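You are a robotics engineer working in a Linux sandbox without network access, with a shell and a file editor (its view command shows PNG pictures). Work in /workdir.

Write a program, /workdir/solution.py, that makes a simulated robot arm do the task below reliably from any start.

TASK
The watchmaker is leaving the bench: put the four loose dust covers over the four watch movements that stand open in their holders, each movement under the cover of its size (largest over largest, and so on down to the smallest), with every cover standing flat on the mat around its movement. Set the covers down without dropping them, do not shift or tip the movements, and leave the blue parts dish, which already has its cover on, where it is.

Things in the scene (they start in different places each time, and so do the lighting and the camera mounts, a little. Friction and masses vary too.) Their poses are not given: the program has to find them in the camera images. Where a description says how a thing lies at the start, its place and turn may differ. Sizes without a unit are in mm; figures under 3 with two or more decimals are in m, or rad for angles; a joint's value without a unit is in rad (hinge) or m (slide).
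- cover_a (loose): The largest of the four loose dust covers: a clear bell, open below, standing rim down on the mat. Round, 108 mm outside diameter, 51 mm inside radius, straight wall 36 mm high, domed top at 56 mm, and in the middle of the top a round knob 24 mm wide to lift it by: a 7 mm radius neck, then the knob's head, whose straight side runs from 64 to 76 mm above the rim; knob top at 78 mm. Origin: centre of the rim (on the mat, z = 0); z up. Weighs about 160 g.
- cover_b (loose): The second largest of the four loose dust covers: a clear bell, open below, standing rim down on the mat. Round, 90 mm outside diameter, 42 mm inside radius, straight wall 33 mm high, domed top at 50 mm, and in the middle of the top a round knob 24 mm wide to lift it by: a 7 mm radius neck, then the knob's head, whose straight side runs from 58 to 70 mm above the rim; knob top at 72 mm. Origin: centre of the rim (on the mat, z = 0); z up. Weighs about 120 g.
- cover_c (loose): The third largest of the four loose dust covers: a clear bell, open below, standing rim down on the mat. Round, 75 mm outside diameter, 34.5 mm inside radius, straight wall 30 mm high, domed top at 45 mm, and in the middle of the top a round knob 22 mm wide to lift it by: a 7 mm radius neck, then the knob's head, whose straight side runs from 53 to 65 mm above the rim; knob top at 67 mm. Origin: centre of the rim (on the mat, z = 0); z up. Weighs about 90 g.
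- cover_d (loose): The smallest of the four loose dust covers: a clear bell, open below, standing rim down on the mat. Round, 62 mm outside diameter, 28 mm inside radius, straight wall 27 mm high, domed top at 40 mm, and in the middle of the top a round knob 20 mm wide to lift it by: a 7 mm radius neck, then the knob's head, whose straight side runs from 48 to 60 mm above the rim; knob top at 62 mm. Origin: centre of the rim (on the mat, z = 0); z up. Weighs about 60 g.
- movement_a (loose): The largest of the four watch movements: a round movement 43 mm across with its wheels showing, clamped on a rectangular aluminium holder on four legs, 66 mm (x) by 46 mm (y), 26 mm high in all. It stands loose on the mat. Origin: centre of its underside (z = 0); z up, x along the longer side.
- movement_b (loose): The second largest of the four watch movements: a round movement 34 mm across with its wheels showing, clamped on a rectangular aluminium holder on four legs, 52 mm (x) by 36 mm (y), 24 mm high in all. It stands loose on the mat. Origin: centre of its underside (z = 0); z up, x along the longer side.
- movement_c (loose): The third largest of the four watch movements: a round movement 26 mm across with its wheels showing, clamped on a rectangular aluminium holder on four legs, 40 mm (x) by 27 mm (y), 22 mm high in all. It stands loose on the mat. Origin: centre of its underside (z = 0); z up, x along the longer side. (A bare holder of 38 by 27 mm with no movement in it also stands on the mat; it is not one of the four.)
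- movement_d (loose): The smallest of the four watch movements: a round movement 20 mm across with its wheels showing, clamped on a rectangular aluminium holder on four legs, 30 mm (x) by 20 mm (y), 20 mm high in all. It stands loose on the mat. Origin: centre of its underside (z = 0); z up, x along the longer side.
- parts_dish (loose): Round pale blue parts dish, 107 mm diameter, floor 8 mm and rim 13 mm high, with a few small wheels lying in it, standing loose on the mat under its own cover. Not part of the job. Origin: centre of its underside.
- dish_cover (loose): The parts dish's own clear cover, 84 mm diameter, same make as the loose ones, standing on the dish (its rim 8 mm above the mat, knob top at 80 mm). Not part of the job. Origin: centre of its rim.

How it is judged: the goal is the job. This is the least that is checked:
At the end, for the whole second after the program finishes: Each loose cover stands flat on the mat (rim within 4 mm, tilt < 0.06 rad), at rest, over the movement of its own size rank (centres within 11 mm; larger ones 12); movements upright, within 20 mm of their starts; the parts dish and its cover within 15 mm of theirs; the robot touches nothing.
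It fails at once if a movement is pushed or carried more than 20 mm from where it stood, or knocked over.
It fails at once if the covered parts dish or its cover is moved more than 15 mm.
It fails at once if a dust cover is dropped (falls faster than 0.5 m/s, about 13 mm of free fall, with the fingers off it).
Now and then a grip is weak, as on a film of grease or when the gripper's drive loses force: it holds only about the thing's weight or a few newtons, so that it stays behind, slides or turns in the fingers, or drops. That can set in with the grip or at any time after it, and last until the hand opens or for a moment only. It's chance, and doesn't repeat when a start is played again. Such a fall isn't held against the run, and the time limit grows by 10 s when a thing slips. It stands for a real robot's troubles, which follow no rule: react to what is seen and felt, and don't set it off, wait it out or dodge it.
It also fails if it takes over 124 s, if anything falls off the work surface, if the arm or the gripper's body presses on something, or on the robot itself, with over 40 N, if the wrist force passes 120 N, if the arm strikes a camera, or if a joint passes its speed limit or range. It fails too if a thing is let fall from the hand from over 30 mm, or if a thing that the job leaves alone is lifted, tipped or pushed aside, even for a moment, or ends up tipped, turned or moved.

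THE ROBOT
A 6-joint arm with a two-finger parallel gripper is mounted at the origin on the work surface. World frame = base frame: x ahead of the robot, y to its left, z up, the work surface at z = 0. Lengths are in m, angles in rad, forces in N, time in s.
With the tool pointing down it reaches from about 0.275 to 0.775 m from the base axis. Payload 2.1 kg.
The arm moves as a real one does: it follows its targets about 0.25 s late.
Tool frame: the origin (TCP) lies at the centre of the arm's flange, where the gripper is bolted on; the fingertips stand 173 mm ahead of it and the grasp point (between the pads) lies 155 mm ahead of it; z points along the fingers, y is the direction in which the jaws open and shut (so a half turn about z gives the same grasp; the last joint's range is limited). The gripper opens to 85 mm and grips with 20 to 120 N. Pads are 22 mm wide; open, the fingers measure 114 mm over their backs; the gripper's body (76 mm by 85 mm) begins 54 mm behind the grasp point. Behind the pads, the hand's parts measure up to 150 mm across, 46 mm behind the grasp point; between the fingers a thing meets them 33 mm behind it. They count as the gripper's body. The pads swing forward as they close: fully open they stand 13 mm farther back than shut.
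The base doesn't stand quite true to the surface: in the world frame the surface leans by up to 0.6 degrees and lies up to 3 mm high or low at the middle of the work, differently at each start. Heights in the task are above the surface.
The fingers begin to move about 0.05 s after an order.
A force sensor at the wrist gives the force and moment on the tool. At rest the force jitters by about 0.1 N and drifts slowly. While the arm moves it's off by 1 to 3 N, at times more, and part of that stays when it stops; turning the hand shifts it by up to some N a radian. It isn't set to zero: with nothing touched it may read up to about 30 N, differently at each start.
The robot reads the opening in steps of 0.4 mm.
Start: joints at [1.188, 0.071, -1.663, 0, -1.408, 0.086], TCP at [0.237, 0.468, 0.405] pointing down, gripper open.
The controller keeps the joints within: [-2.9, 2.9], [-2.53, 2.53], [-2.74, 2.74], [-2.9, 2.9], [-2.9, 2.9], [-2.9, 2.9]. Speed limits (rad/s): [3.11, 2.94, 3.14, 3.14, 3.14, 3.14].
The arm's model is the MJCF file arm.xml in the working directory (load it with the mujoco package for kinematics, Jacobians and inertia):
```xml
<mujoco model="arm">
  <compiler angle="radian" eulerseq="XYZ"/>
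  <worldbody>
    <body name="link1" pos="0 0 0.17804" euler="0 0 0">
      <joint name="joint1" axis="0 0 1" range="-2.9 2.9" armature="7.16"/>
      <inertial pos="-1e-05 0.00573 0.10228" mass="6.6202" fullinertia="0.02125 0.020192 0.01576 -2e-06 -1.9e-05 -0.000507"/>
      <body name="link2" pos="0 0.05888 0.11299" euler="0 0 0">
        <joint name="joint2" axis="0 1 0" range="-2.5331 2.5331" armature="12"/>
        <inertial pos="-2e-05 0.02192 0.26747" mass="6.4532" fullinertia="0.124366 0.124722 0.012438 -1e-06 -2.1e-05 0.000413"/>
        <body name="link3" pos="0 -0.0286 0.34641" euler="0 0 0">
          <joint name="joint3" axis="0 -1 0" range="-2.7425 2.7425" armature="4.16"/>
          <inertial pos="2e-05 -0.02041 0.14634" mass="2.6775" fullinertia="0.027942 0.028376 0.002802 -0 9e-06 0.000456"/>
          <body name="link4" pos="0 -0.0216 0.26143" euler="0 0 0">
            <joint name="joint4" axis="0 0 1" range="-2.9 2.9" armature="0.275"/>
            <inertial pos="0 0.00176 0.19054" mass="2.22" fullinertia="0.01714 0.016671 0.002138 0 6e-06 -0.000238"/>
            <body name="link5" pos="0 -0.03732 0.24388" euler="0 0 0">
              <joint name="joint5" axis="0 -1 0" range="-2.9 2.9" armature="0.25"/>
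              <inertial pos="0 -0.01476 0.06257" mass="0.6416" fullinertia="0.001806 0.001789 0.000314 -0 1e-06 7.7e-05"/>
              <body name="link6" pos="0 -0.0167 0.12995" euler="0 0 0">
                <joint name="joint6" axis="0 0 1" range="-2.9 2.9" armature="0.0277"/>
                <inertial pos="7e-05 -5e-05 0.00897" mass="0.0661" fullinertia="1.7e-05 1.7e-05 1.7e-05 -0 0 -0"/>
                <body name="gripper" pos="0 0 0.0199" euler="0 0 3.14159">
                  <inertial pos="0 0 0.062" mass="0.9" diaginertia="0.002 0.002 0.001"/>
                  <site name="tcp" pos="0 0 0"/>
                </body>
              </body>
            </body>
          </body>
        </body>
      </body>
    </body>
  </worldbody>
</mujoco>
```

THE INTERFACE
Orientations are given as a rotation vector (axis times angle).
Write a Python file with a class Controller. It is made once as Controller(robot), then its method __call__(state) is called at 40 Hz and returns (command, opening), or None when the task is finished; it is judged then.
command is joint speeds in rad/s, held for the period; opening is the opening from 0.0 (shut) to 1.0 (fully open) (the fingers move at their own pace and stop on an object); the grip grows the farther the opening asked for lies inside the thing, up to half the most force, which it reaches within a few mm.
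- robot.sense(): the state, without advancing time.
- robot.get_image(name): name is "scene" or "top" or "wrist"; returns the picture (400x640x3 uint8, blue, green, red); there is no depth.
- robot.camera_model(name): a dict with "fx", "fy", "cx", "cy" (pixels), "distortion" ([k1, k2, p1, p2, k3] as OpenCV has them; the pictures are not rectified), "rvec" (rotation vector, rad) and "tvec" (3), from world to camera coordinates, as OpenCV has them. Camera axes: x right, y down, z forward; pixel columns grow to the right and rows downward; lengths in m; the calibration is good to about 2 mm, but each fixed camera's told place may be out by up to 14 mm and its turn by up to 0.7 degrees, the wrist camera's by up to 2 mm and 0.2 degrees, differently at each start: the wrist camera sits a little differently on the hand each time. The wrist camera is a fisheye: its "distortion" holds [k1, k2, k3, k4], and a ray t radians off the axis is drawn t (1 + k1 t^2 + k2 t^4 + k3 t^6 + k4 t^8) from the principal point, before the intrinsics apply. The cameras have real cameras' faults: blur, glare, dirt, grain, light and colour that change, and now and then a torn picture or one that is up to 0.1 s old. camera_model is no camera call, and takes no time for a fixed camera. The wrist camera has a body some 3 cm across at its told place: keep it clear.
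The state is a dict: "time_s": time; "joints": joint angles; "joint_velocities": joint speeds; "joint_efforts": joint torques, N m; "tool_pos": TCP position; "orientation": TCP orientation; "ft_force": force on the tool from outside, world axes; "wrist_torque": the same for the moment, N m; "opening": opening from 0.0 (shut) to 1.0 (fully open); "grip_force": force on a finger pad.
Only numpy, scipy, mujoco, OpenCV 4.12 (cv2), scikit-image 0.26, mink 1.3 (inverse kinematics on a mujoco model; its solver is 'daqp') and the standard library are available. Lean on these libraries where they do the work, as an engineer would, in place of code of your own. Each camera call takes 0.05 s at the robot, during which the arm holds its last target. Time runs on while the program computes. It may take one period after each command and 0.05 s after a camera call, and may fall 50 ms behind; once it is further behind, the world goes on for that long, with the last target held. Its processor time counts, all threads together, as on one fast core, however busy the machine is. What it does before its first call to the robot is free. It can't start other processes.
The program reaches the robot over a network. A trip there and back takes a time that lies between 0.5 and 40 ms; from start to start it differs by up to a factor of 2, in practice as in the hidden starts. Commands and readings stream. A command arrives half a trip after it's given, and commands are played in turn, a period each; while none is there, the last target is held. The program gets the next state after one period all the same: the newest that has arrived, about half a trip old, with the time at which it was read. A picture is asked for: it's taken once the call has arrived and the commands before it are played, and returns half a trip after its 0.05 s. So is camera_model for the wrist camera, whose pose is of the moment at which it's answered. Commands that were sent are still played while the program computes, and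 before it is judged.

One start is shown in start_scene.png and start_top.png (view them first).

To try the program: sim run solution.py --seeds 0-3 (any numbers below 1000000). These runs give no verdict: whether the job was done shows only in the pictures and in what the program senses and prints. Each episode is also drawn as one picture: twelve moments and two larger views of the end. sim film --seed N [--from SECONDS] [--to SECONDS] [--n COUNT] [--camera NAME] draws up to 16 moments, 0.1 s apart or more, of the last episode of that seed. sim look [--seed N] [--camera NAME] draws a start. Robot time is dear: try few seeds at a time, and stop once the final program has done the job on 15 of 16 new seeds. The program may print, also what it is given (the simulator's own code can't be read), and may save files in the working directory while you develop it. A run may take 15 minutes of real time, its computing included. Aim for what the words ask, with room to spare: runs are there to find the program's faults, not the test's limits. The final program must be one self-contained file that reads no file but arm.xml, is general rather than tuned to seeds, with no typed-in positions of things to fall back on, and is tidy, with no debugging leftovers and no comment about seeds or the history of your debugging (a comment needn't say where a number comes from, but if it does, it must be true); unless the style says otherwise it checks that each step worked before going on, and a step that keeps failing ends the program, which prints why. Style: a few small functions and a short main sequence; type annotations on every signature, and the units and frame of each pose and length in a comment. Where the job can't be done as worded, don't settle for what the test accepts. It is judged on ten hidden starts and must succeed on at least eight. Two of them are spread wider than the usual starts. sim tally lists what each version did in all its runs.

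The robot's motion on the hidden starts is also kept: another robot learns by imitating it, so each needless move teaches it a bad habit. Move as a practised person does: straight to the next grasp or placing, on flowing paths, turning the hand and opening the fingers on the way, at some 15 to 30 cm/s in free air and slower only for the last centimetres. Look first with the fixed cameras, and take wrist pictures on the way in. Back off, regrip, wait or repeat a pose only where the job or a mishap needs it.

View /workdir/start_scene.png

View /workdir/start_top.png

```bash
cd /workdir; ls -la; sim --help; sim run --help; sim look --help; sim film --help; nproc; python -c "import sys; print(sys.version)"; pip list 2>/dev/null
```

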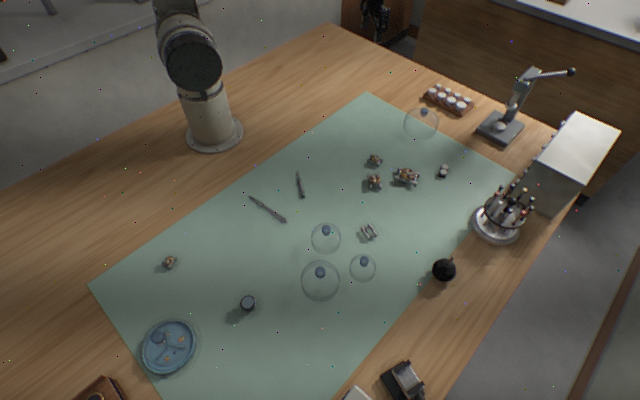

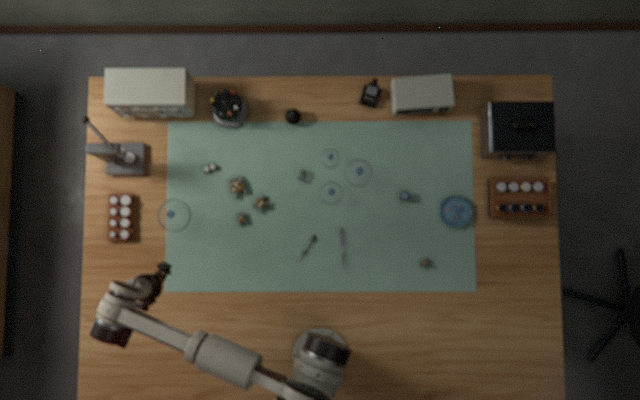

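```text
total 784
drwxr-xr-x  3 agent agent   4096 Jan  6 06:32 .
drwxr-xr-x 23 root  root    4096 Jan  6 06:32 ..
-rw-r--r--  1 agent agent   2069 Jan  1  1970 arm.xml
drwxr-xr-x  2 agent agent   4096 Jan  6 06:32 pics
-rw-r--r--  1 agent agent 340974 Jan  1  1970 start_scene.png
-rw-r--r--  1 agent agent 438709 Jan  1  1970 start_top.png
usage: sim [-h] {run,look,film,tally} ...

positional arguments:
  {run,look,film,tally}

options:
  -h, --help            show this help message and exit
usage: sim run [-h] [--seeds SEEDS] [--film] program

positional arguments:
  program

options:
  -h, --help     show this help message and exit
  --seeds SEEDS
  --film
usage: sim look [-h] [--seed SEED] [--camera CAMERA]

options:
  -h, --help       show this help message and exit
  --seed SEED
  --camera CAMERA
usage: sim film [-h] [--seed SEED] [--from START] [--to STOP] [--n N]
                [--camera CAMERA]

options:
  -h, --help       show this help message and exit
  --seed SEED
  --from START
  --to STOP
  --n N
  --camera CAMERA
4
3.13.15 (main, Aug  5 2026, 12:25:43) [GCC 15.3.0]
```

```bash
cd /workdir; ls pics; for s in 1 2 3; do for c in scene top wrist; do sim look --seed $s --camera $c; done; done; ls pics; sim tally
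```

```text
picture: /workdir/pics/look_1.png
picture: /workdir/pics/look_2.png
picture: /workdir/pics/look_3.png
picture: /workdir/pics/look_4.png
picture: /workdir/pics/look_5.png
picture: /workdir/pics/look_6.png
picture: /workdir/pics/look_7.png
picture: /workdir/pics/look_8.png
picture: /workdir/pics/look_9.png
look_1.png
look_2.png
look_3.png
look_4.png
look_5.png
look_6.png
look_7.png
look_8.png
look_9.png
no runs yet
```

```bash
cd /workdir; python -c "
import cv2,numpy as np
I=[cv2.imread(f'pics/look_{i}.png') for i in range(1,10)]
print([i.shape for i in I])
cv2.imwrite('m.png',np.vstack([np.hstack(I[i*3:i*3+3]) for i in range(3)]))"
```

View /workdir/m.png

```text
[(400, 640, 3), (400, 640, 3), (400, 640, 3), (400, 640, 3), (400, 640, 3), (400, 640, 3), (400, 640, 3), (400, 640, 3), (400, 640, 3)]
```

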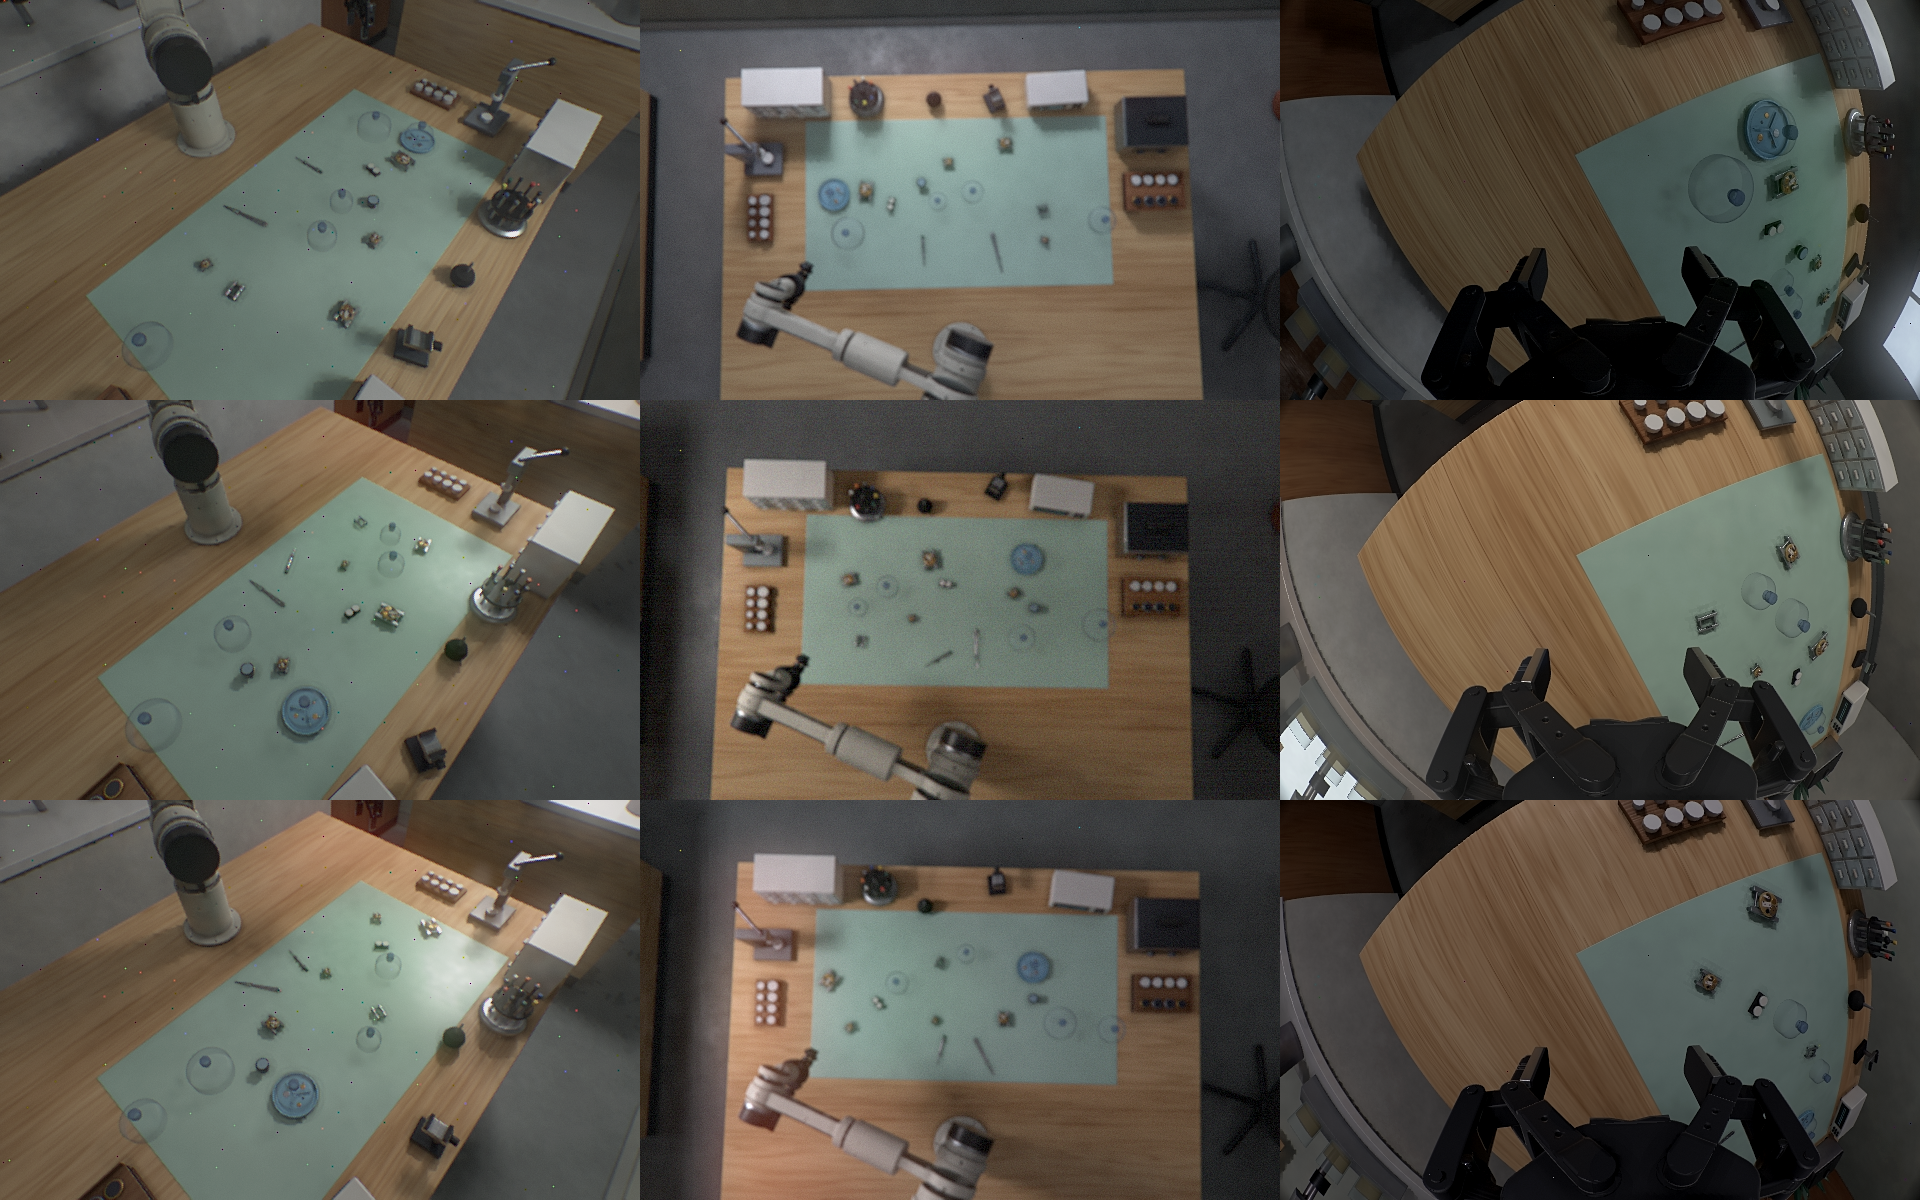

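```bash
mkdir -p /workdir/dev/data; cd /workdir; cat > dev/probe.py <<'E'
import numpy as np, mujoco, pickle, time, os
from scipy.spatial.transform import Rotation as Rot
class Controller:
    def __init__(s, robot):
        s.r=robot; s.m=mujoco.MjModel.from_xml_path('arm.xml'); s.d=mujoco.MjData(s.m); s.g=None; s.log=[]; s.pics=[]
    def fk(s,q):
        s.d.qpos[:]=q; mujoco.mj_kinematics(s.m,s.d); mujoco.mj_comPos(s.m,s.d)
        J=np.zeros((6,6)); mujoco.mj_jacSite(s.m,s.d,J[:3],J[3:],0)
        return s.d.site_xpos[0].copy(), s.d.site_xmat[0].reshape(3,3).copy(), J
    def snap(s,n):
        a=s.r.sense(); im=s.r.get_image(n); b=s.r.sense(); c=s.r.camera_model(n); e=s.r.sense()
        s.pics.append(dict(name=n,im=im,cam=c,a=a,b=b,e=e))
    def goto(s,p,yaw,T,every=0):
        p0,R0,_=s.fk(s.q); R1=Rot.from_euler('z',yaw).as_matrix()@np.diag([-1,1,-1.])
        w=Rot.from_matrix(R1@R0.T).as_rotvec(); N=int(T*40)
        for i in range(1,N+1):
            u=i/N; u=u**3*(10-15*u+6*u*u); pp=p0+u*(np.array(p)-p0); RR=Rot.from_rotvec(w*u).as_matrix()@R0
            q=s.q.copy()
            for _ in range(3):
                a,B,J=s.fk(q); q+=np.linalg.solve(J,np.r_[pp-a,Rot.from_matrix(RR@B.T).as_rotvec()])
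            v=(q-s.q)*40; s.q=q
            yield v,1.0
            if every and i%every==0: s.snap('wrist')
    def wait(s,n):
        for _ in range(n): yield np.zeros(6),1.0
    def main(s):
        s.q=np.array(s.st['joints']); print(s.st); print(s.fk(s.q)[:2])
        for i in range(4):
            s.snap('scene'); s.snap('top')
        s.snap('wrist')
        for n in ('scene','top','wrist'): print(n,s.r.camera_model(n))
        for p,yaw in (((.42,.25,.36),.5),((.48,0,.36),0),((.42,-.25,.36),-.5)):
            yield from s.goto(p,yaw,1.8,12); yield from s.wait(24); s.snap('wrist')
        k=len(os.listdir('dev/data'))
        pickle.dump(dict(pics=s.pics,log=s.log),open(f'dev/data/p{k}_{os.getpid()}.pkl','wb'))
    def __call__(s,st):
        s.st=st
        if s.g is None: s.g=s.main()
        o=next(s.g,None)
        s.log.append((st,s.q.copy()))
        return o
E
time sim run dev/probe.py --seeds 0; ls dev/data pics
```

```text
seed 0: ran (11.54 s, 0.09 s of it while the program computed)
  peaks (forces smoothed over 0.04 s; joint_speed as a share of its limit): {'wrist_N': 0.84, 'joint_speed': 0.83}
  printed:
    {'time_s': 0.0, 'joints': array([ 1.18849950e+00,  7.09503909e-02, -1.66333423e+00,  7.04061598e-05,
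           -1.40770600e+00,  8.64968515e-02]), 'joint_velocities': array([ 1.01209863e-03, -7.09521044e-04, -2.04999544e-03, -1.07155153e-03,
           -2.97331491e-03, -3.85337185e-05]), 'joint_efforts': array([-2.04760488e-02, -2.43321878e+01,  2.39479662e+01, -8.05515857e-01,
           -1.19846528e-02,  6.76668545e-03]), 'tool_pos': array([0.23718945, 0.46839847, 0.40446997]), 'orientation': array([ 2.67649431e+00,  1.64464124e+00, -5.67264677e-04]), 'ft_force': array([  8.1030156 ,  15.61333103, -26.15483782]), 'wrist_torque': array([ 0.36163828, -0.4616382 , -0.16266099]), 'grip_force': 0.0, 'opening': 0.9990983606557376}
    (array([0.23718945, 0.46839847, 0.40446997]), array([[ 4.51818240e-01,  8.92109989e-01, -2.12921045e-04],
           [ 8.92109924e-01, -4.51818289e-01, -3.43325540e-04],
           [-4.02485766e-04, -3.48282363e-05, -9.99999918e-01]]))
    scene {'fx': 344.2388888888889, 'fy': 344.2388888888889, 'cx': 319.5, 'cy': 199.5, 'distortion': array([-0.,  0.,  0.,  0.,  0.]), 'rvec': array([ 2.38468419,  0.90485405, -0.28043103]), 'tvec': array([-0.353891  , -0.2152504 ,  1.14206903])}
    top {'fx': 605.5, 'fy': 605.5, 'cx': 315.6, 'cy': 208.2, 'distortion': array([0.0188, 0.    , 0.    , 0.    , 0.    ]), 'rvec': array([ 2.16187183, -2.19077656,  0.08503249]), 'tvec': array([0.00829988, 0.47748618, 2.0129978 ])}
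    wrist {'fx': 247.03200000000004, 'fy': 247.12800000000004, 'cx': 319.044, 'cy': 201.42800000000003, 'distortion': array([-0.02242,  0.00425, -0.00316,  0.00027]), 'rvec': array([-2.755943  ,  0.65704511,  0.10435323]), 'tvec': array([0.00999522, 0.45900751, 0.54232829])}
seed 0 drawn, picture: /workdir/pics/film_1_0.png
1 run
dev/data:
p0_1440.pkl

pics:
film_1_0.png
look_1.png
look_2.png
look_3.png
look_4.png
look_5.png
look_6.png
look_7.png
look_8.png
look_9.png

real	0m39.650s
user	0m0.042s
sys	0m0.020s
```

```bash
cd /workdir; cat > dev/a.py <<'E'
import pickle,glob,numpy as np,cv2,mujoco
from scipy.spatial.transform import Rotation as Rot
np.set_printoptions(precision=4,suppress=True,linewidth=160)
D=pickle.load(open(glob.glob('dev/data/p0*')[0],'rb'))
W=[]
for p in D['pics']:
    c=p['cam'];R=Rot.from_rotvec(c['rvec']).as_matrix();C=-R.T@c['tvec']
    if p['name']=='wrist':
        s=p['e'];Rt=Rot.from_rotvec(s['orientation']).as_matrix()
        print(p['a']['time_s'],p['b']['time_s'],s['time_s'],p['b']['tool_pos'],s['tool_pos'],Rt.T@(C-s['tool_pos']),(Rt.T@R.T).T[[0,2]].ravel());W.append(p['im'])
    else: print(p['name'],p['a']['time_s'],p['b']['time_s'],p['e']['time_s'],C)
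cv2.imwrite('m.png',np.vstack([np.hstack(W[i:i+3]) for i in (5,10,13,19)]))
import matplotlib
E
python dev/a.py; python - <<'E'
import pickle,glob,numpy as np
np.set_printoptions(precision=4,suppress=True,linewidth=160)
D=pickle.load(open(glob.glob('/workdir/dev/data/p0*')[0],'rb'))
for s,q in D['log'][:110:2]: print(round(s['time_s'],3),q[0].round(4),s['joints'][0].round(4),s['joint_velocities'][0].round(3),s['ft_force'])
E
```

View /workdir/m.png

View /workdir/pics/film_1_0.png

```text
scene 0.0 0.0667 0.0667 [ 0.8146 -0.3939  0.8106]
top 0.0667 0.1417 0.1417 [ 0.3084 -0.0075  2.0457]
scene 0.1417 0.2167 0.2167 [ 0.8146 -0.3939  0.8106]
top 0.2167 0.2917 0.2917 [ 0.3084 -0.0075  2.0457]
scene 0.2917 0.3667 0.3667 [ 0.8146 -0.3939  0.8106]
top 0.3667 0.4417 0.4417 [ 0.3084 -0.0075  2.0457]
scene 0.4417 0.525 0.525 [ 0.8146 -0.3939  0.8106]
top 0.525 0.6 0.6 [ 0.3084 -0.0075  2.0457]
0.6 0.675 0.7 [0.2372 0.4684 0.4045] [0.2372 0.4684 0.4045] [ 0.0795 -0.0104  0.0311] [ 0.0007  1.     -0.0001 -0.3096  0.0003  0.9509]
1.025 1.1083 1.1333 [0.2386 0.467  0.4044] [0.2391 0.4663 0.4042] [ 0.0796 -0.0105  0.0311] [-0.0016  1.     -0.0001 -0.3096 -0.0004  0.9509]
1.4333 1.5167 1.5417 [0.256  0.4464 0.4   ] [0.2584 0.4435 0.3995] [ 0.0795 -0.0104  0.0311] [ 0.0007  1.     -0.0001 -0.3096  0.0003  0.9509]
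1.8417 1.9167 1.9417 [0.2974 0.3979 0.3903] [0.3014 0.3932 0.3894] [ 0.0795 -0.0104  0.0311] [ 0.0007  1.     -0.0001 -0.3096  0.0003  0.9509]
2.2417 2.3167 2.3417 [0.352  0.3331 0.3774] [0.356  0.3284 0.3764] [ 0.0795 -0.0104  0.0311] [ 0.0007  1.     -0.0001 -0.3096  0.0003  0.9509]
2.6417 2.7167 2.75 [0.3967 0.2788 0.3671] [0.3998 0.2749 0.3663] [ 0.0801 -0.0085  0.0309] [-0.0093  1.     -0.0001 -0.3096 -0.0028  0.9508]
3.05 3.1333 3.1583 [0.417  0.2532 0.3611] [0.4175 0.2527 0.361 ] [ 0.0795 -0.0102  0.0311] [ 0.0002  1.     -0.0001 -0.3096  0.0001  0.9509]
3.7583 3.8417 3.8667 [0.4199 0.2501 0.3602] [0.4199 0.2501 0.3602] [ 0.0795 -0.0104  0.0311] [ 0.0007  1.     -0.0001 -0.3096  0.0003  0.9509]
4.1667 4.25 4.275 [0.4208 0.2482 0.3602] [0.421  0.2474 0.3601] [ 0.0794 -0.0102  0.0311] [ 0.0012  1.     -0.0001 -0.3096  0.0005  0.9509]
4.575 4.6583 4.6833 [0.4265 0.224  0.3601] [0.4273 0.2207 0.3601] [ 0.0795 -0.0104  0.0311] [ 0.0007  1.     -0.0001 -0.3096  0.0003  0.9509]
4.9833 5.0583 5.0833 [0.4404 0.1682 0.3602] [0.4417 0.1628 0.3602] [ 0.0795 -0.0104  0.0311] [ 0.0007  1.     -0.0001 -0.3096  0.0003  0.9509]
5.3833 5.4583 5.4833 [0.458  0.0938 0.3603] [0.4592 0.0884 0.3603] [ 0.0795 -0.0104  0.0311] [ 0.0007  1.     -0.0001 -0.3096  0.0003  0.9509]
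5.7833 5.8583 5.8917 [0.4721 0.0319 0.3603] [0.4731 0.0276 0.3603] [ 0.0798 -0.0096  0.0311] [ 0.003   1.     -0.0001 -0.3096  0.001   0.9509]
6.1917 6.275 6.3 [0.479  0.0041 0.3602] [0.4792 0.0034 0.3602] [ 0.0795 -0.0102  0.0311] [ 0.0012  1.     -0.0001 -0.3096  0.0004  0.9509]
6.9 6.9833 7.0083 [0.48   0.     0.3602] [0.48   0.     0.3602] [ 0.0795 -0.0104  0.0311] [ 0.0007  1.     -0.0001 -0.3096  0.0003  0.9509]
7.3083 7.3917 7.4167 [ 0.4799 -0.0021  0.3602] [ 0.4798 -0.0028  0.3602] [ 0.0794 -0.0102  0.0311] [ 0.0013  1.     -0.0001 -0.3096  0.0005  0.9509]
7.7167 7.7917 7.8167 [ 0.4743 -0.025   0.3601] [ 0.4735 -0.0283  0.3602] [ 0.0795 -0.0104  0.0311] [ 0.0007  1.     -0.0001 -0.3096  0.0003  0.9509]
8.1167 8.1917 8.2167 [ 0.4611 -0.082   0.3603] [ 0.4598 -0.0875  0.3603] [ 0.0795 -0.0104  0.0311] [ 0.0007  1.     -0.0001 -0.3096  0.0003  0.9509]
8.5167 8.5917 8.6167 [ 0.4427 -0.1563  0.3604] [ 0.4414 -0.1617  0.3605] [ 0.0795 -0.0104  0.0311] [ 0.0007  1.     -0.0001 -0.3096  0.0003  0.9509]
8.9167 8.9917 9.025 [ 0.4273 -0.2179  0.3603] [ 0.4263 -0.2222  0.3603] [ 0.0799 -0.0096  0.0311] [ 0.003   1.     -0.0001 -0.3096  0.001   0.9509]
9.325 9.4083 9.4333 [ 0.421  -0.2459  0.3602] [ 0.4208 -0.2465  0.3602] [ 0.0796 -0.0103  0.0311] [ 0.0012  1.     -0.0001 -0.3096  0.0004  0.9509]
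10.0333 10.1167 10.1417 [ 0.42   -0.2499  0.3602] [ 0.42   -0.2499  0.3602] [ 0.0795 -0.0104  0.0311] [ 0.0007  1.     -0.0001 -0.3096  0.0003  0.9509]
0.0 1.1885 1.1885 0.001 [  8.103   15.6133 -26.1548]
0.775 1.1882 1.1885 -0.0 [  8.0547  15.528  -26.2327]
0.825 1.1871 1.1885 0.002 [  8.0459  15.5536 -26.2547]
0.875 1.1847 1.1885 0.0 [  8.1385  15.6816 -26.1579]
0.925 1.1808 1.1885 0.002 [  8.122   15.5394 -26.3276]
0.975 1.175 1.1884 -0.005 [  7.9458  15.6245 -26.3494]
1.025 1.1671 1.1879 -0.02 [  8.7078  16.1357 -26.2716]
1.183 1.1571 1.1804 -0.06 [  7.8794  15.6416 -26.3284]
1.233 1.1447 1.1777 -0.053 [  7.6513  15.7628 -26.5346]
1.283 1.13 1.1749 -0.065 [  6.69    16.0667 -25.82  ]
1.333 1.1129 1.1709 -0.094 [  6.1638  16.397  -26.3413]
1.383 1.0935 1.1651 -0.137 [  7.179   17.4637 -26.362 ]
1.433 1.0719 1.157 -0.188 [  6.6506  15.5664 -26.4618]
1.592 1.0482 1.1185 -0.246 [  5.4042  16.3402 -25.9609]
1.642 1.0228 1.1074 -0.202 [  5.9595  15.5659 -24.8715]
1.692 0.9957 1.0975 -0.206 [  4.4072  15.5035 -26.6782]
1.742 0.9673 1.0859 -0.262 [  4.4607  16.4389 -26.0493]
1.792 0.938 1.0712 -0.33 [  2.3635  16.3107 -26.8859]
1.842 0.9082 1.053 -0.394 [  3.1564  15.4506 -26.5742]
1.992 0.8783 0.9854 -0.429 [  2.5015  13.6895 -26.2748]
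2.042 0.8487 0.9661 -0.346 [  2.786   13.2725 -26.7057]
2.092 0.8198 0.9495 -0.328 [  0.9367  13.4013 -26.4264]
2.142 0.7921 0.932 -0.374 [ -0.5888  13.8892 -25.9943]
2.192 0.7659 0.9118 -0.431 [ -0.6838  12.4287 -26.3821]
2.242 0.7416 0.889 -0.479 [  0.4172  10.7778 -25.9269]
2.392 0.7194 0.8151 -0.436 [ -0.1838   7.8135 -27.1584]
2.442 0.6996 0.7958 -0.342 [  0.2352   9.18   -27.5508]
2.492 0.6823 0.7799 -0.307 [ -1.235    8.1455 -27.0309]
2.542 0.6676 0.7645 -0.315 [ -1.8554   7.6728 -26.0551]
2.592 0.6556 0.7482 -0.333 [ -1.0954   7.1485 -26.2269]
2.642 0.6462 0.7312 -0.341 [  0.2396   6.6747 -26.4105]
2.8 0.6392 0.6825 -0.236 [  1.8515   4.8933 -27.4558]
2.85 0.6344 0.6723 -0.176 [  1.3674   4.0653 -25.9428]
2.9 0.6316 0.6644 -0.143 [  1.5589   4.4818 -26.0403]
2.95 0.6302 0.6575 -0.13 [  1.517    5.0032 -25.7958]
3.0 0.6298 0.6513 -0.119 [  0.841    3.8414 -26.1991]
3.05 0.6298 0.6458 -0.104 [  1.6075   4.2644 -26.0532]
3.208 0.6298 0.635 -0.037 [  1.1656   4.2729 -26.4639]
3.258 0.6298 0.6335 -0.023 [  1.4942   4.7259 -26.0645]
3.308 0.6298 0.6325 -0.014 [  1.3677   4.477  -26.3959]
3.358 0.6298 0.6318 -0.01 [  1.024    4.4376 -26.3329]
3.408 0.6298 0.6314 -0.006 [  0.8107   4.5301 -26.2212]
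3.458 0.6298 0.631 -0.004 [  0.9247   4.807  -26.0549]
3.508 0.6298 0.6308 -0.005 [  0.988    4.8732 -26.2923]
3.558 0.6298 0.6306 -0.004 [  0.8828   4.7311 -26.2355]
3.608 0.6298 0.6304 -0.004 [  0.7849   4.8845 -26.4274]
3.658 0.6298 0.6303 -0.004 [  0.9134   4.697  -26.3979]
3.708 0.6298 0.6301 -0.001 [  0.8868   4.732  -26.4194]
3.758 0.6298 0.6301 -0.001 [  0.9081   4.7956 -26.3842]
3.917 0.6295 0.6299 -0.0 [  0.9185   4.7956 -26.5236]
3.967 0.6283 0.6299 -0.001 [  0.8914   4.7603 -26.3802]
4.017 0.6259 0.6299 0.001 [  0.7331   4.8842 -26.3439]
4.067 0.622 0.6298 -0.004 [  0.8783   4.9143 -26.0607]
4.117 0.6161 0.6295 -0.009 [  1.0506   4.6464 -26.2414]
4.167 0.6081 0.6287 -0.021 [  0.8469   4.7423 -26.3428]
Traceback (most recent call last):
  File "/workdir/dev/a.py", line 13, in <module>
    import matplotlib
ModuleNotFoundError: No module named 'matplotlib'
```

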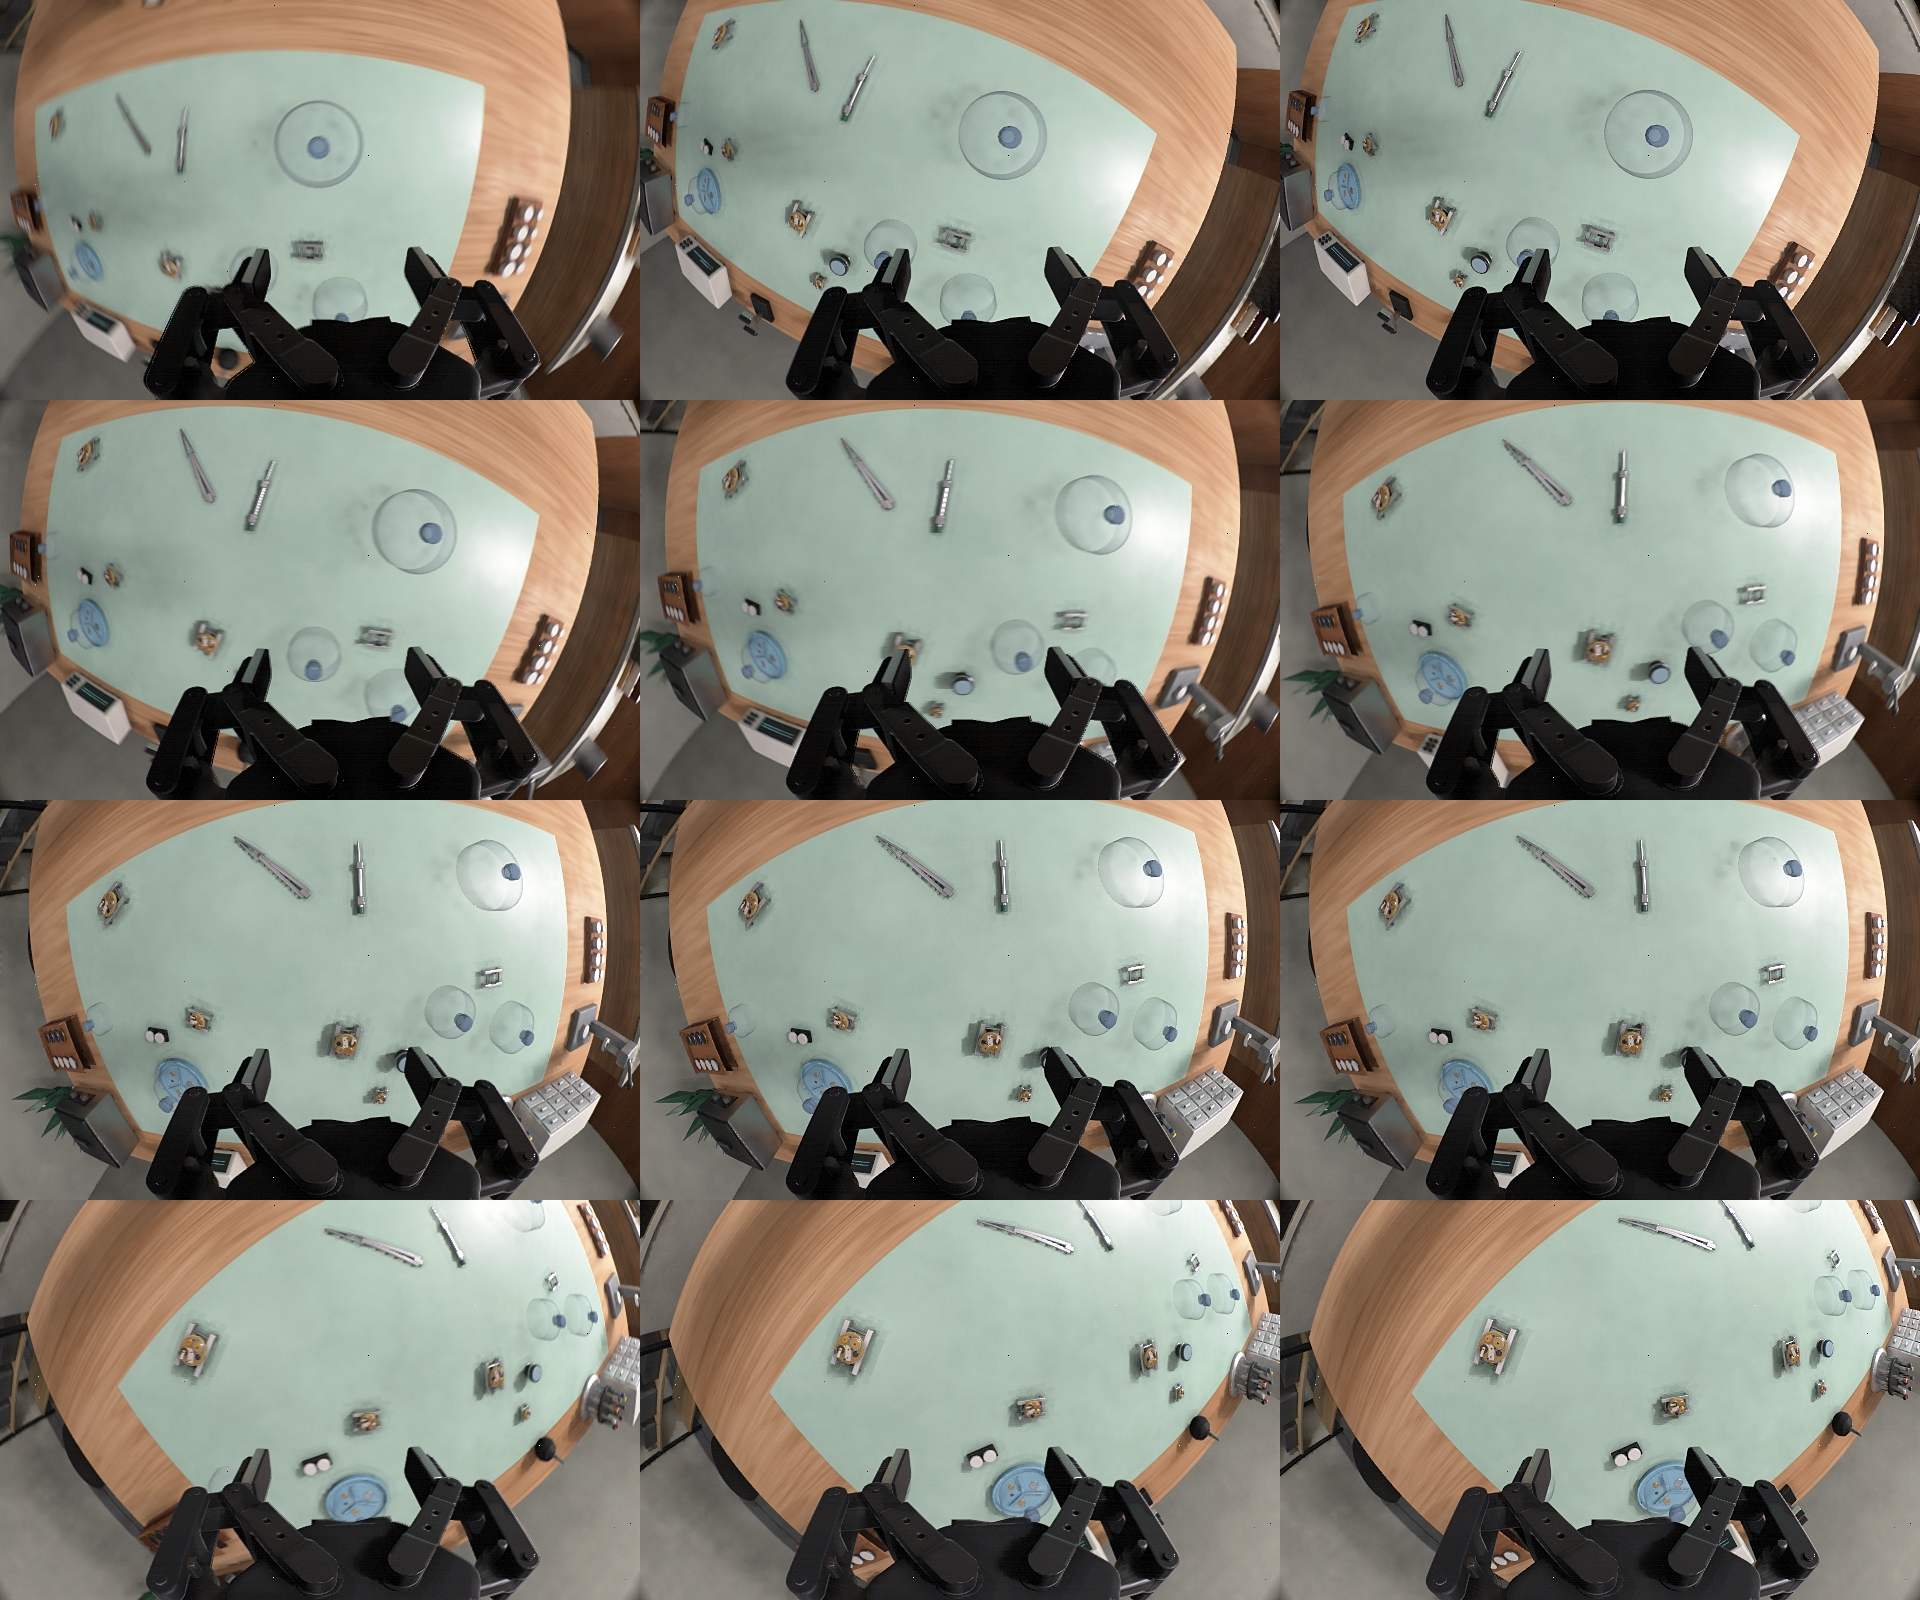

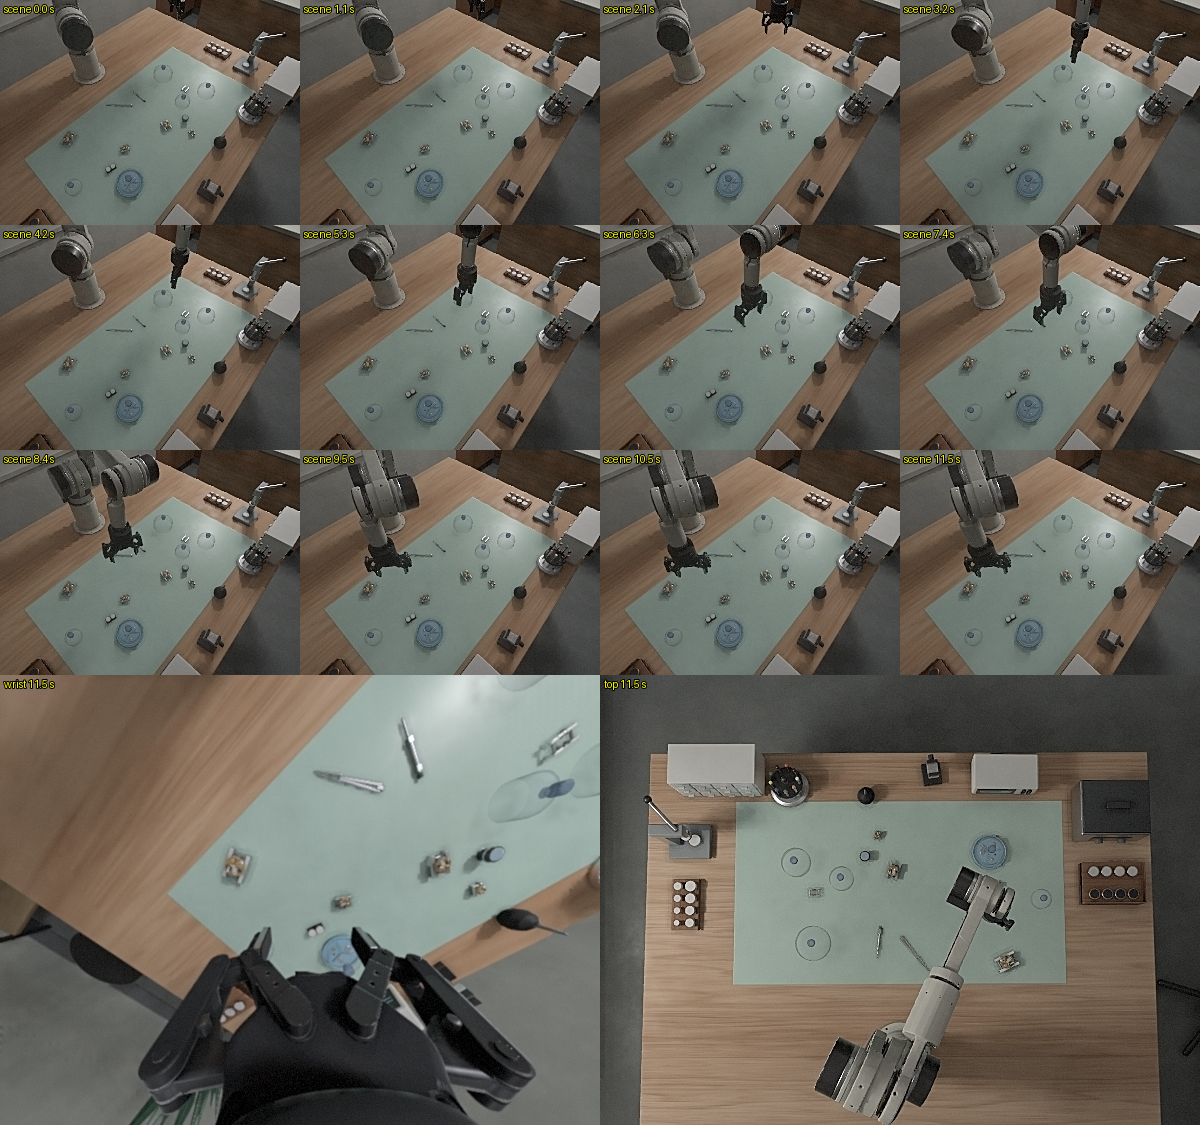

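```bash
cd /workdir; cat > dev/cap.py <<'E'
import numpy as np, pickle, os, time
class Controller:
    def __init__(s, robot): s.r=robot
    def __call__(s,st):
        P=[]
        for n in ('scene','top')*3+('wrist',):
            P.append(dict(name=n,im=s.r.get_image(n),cam=s.r.camera_model(n)))
        f=f'dev/data/c_{time.time_ns()}.pkl'
        pickle.dump(dict(pics=P),open(f,'wb')); print(f)
E
time sim run dev/cap.py --seeds 1-24 > dev/cap.log; grep -E "^seed.*ran|pkl" dev/cap.log | paste - -
```

```text
seed 1: ran (1.93 s)	    dev/data/c_1799217408871620392.pkl
seed 2: ran (1.91 s)	    dev/data/c_1799217408184905931.pkl
seed 3: ran (1.85 s)	    dev/data/c_1799217407514133140.pkl
seed 4: ran (1.97 s)	    dev/data/c_1799217412152116293.pkl
seed 5: ran (1.85 s)	    dev/data/c_1799217429372109784.pkl
seed 6: ran (1.97 s)	    dev/data/c_1799217430479648192.pkl
seed 7: ran (1.97 s)	    dev/data/c_1799217429221332503.pkl
seed 8: ran (1.94 s)	    dev/data/c_1799217435672273991.pkl
seed 9: ran (1.91 s)	    dev/data/c_1799217446933305126.pkl
seed 10: ran (1.96 s)	    dev/data/c_1799217446381807910.pkl
seed 11: ran (1.85 s)	    dev/data/c_1799217447958295827.pkl
seed 12: ran (1.89 s)	    dev/data/c_1799217455438711480.pkl
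seed 13: ran (1.84 s)	    dev/data/c_1799217463673644573.pkl
seed 14: ran (1.96 s)	    dev/data/c_1799217464163962775.pkl
seed 15: ran (1.85 s)	    dev/data/c_1799217465619705781.pkl
seed 16: ran (1.97 s)	    dev/data/c_1799217473106382716.pkl
seed 17: ran (1.96 s)	    dev/data/c_1799217481227241095.pkl
seed 18: ran (1.97 s)	    dev/data/c_1799217480454211882.pkl
seed 19: ran (1.87 s)	    dev/data/c_1799217482861553448.pkl
seed 20: ran (1.9 s)	    dev/data/c_1799217490456315143.pkl
seed 21: ran (1.92 s)	    dev/data/c_1799217498041653391.pkl
seed 22: ran (1.9 s)	    dev/data/c_1799217497204268589.pkl
seed 23: ran (1.94 s)	    dev/data/c_1799217499571229956.pkl
seed 24: ran (1.97 s)	    dev/data/c_1799217504342464168.pkl

real	2m5.783s
user	0m0.041s
sys	0m0.000s
```

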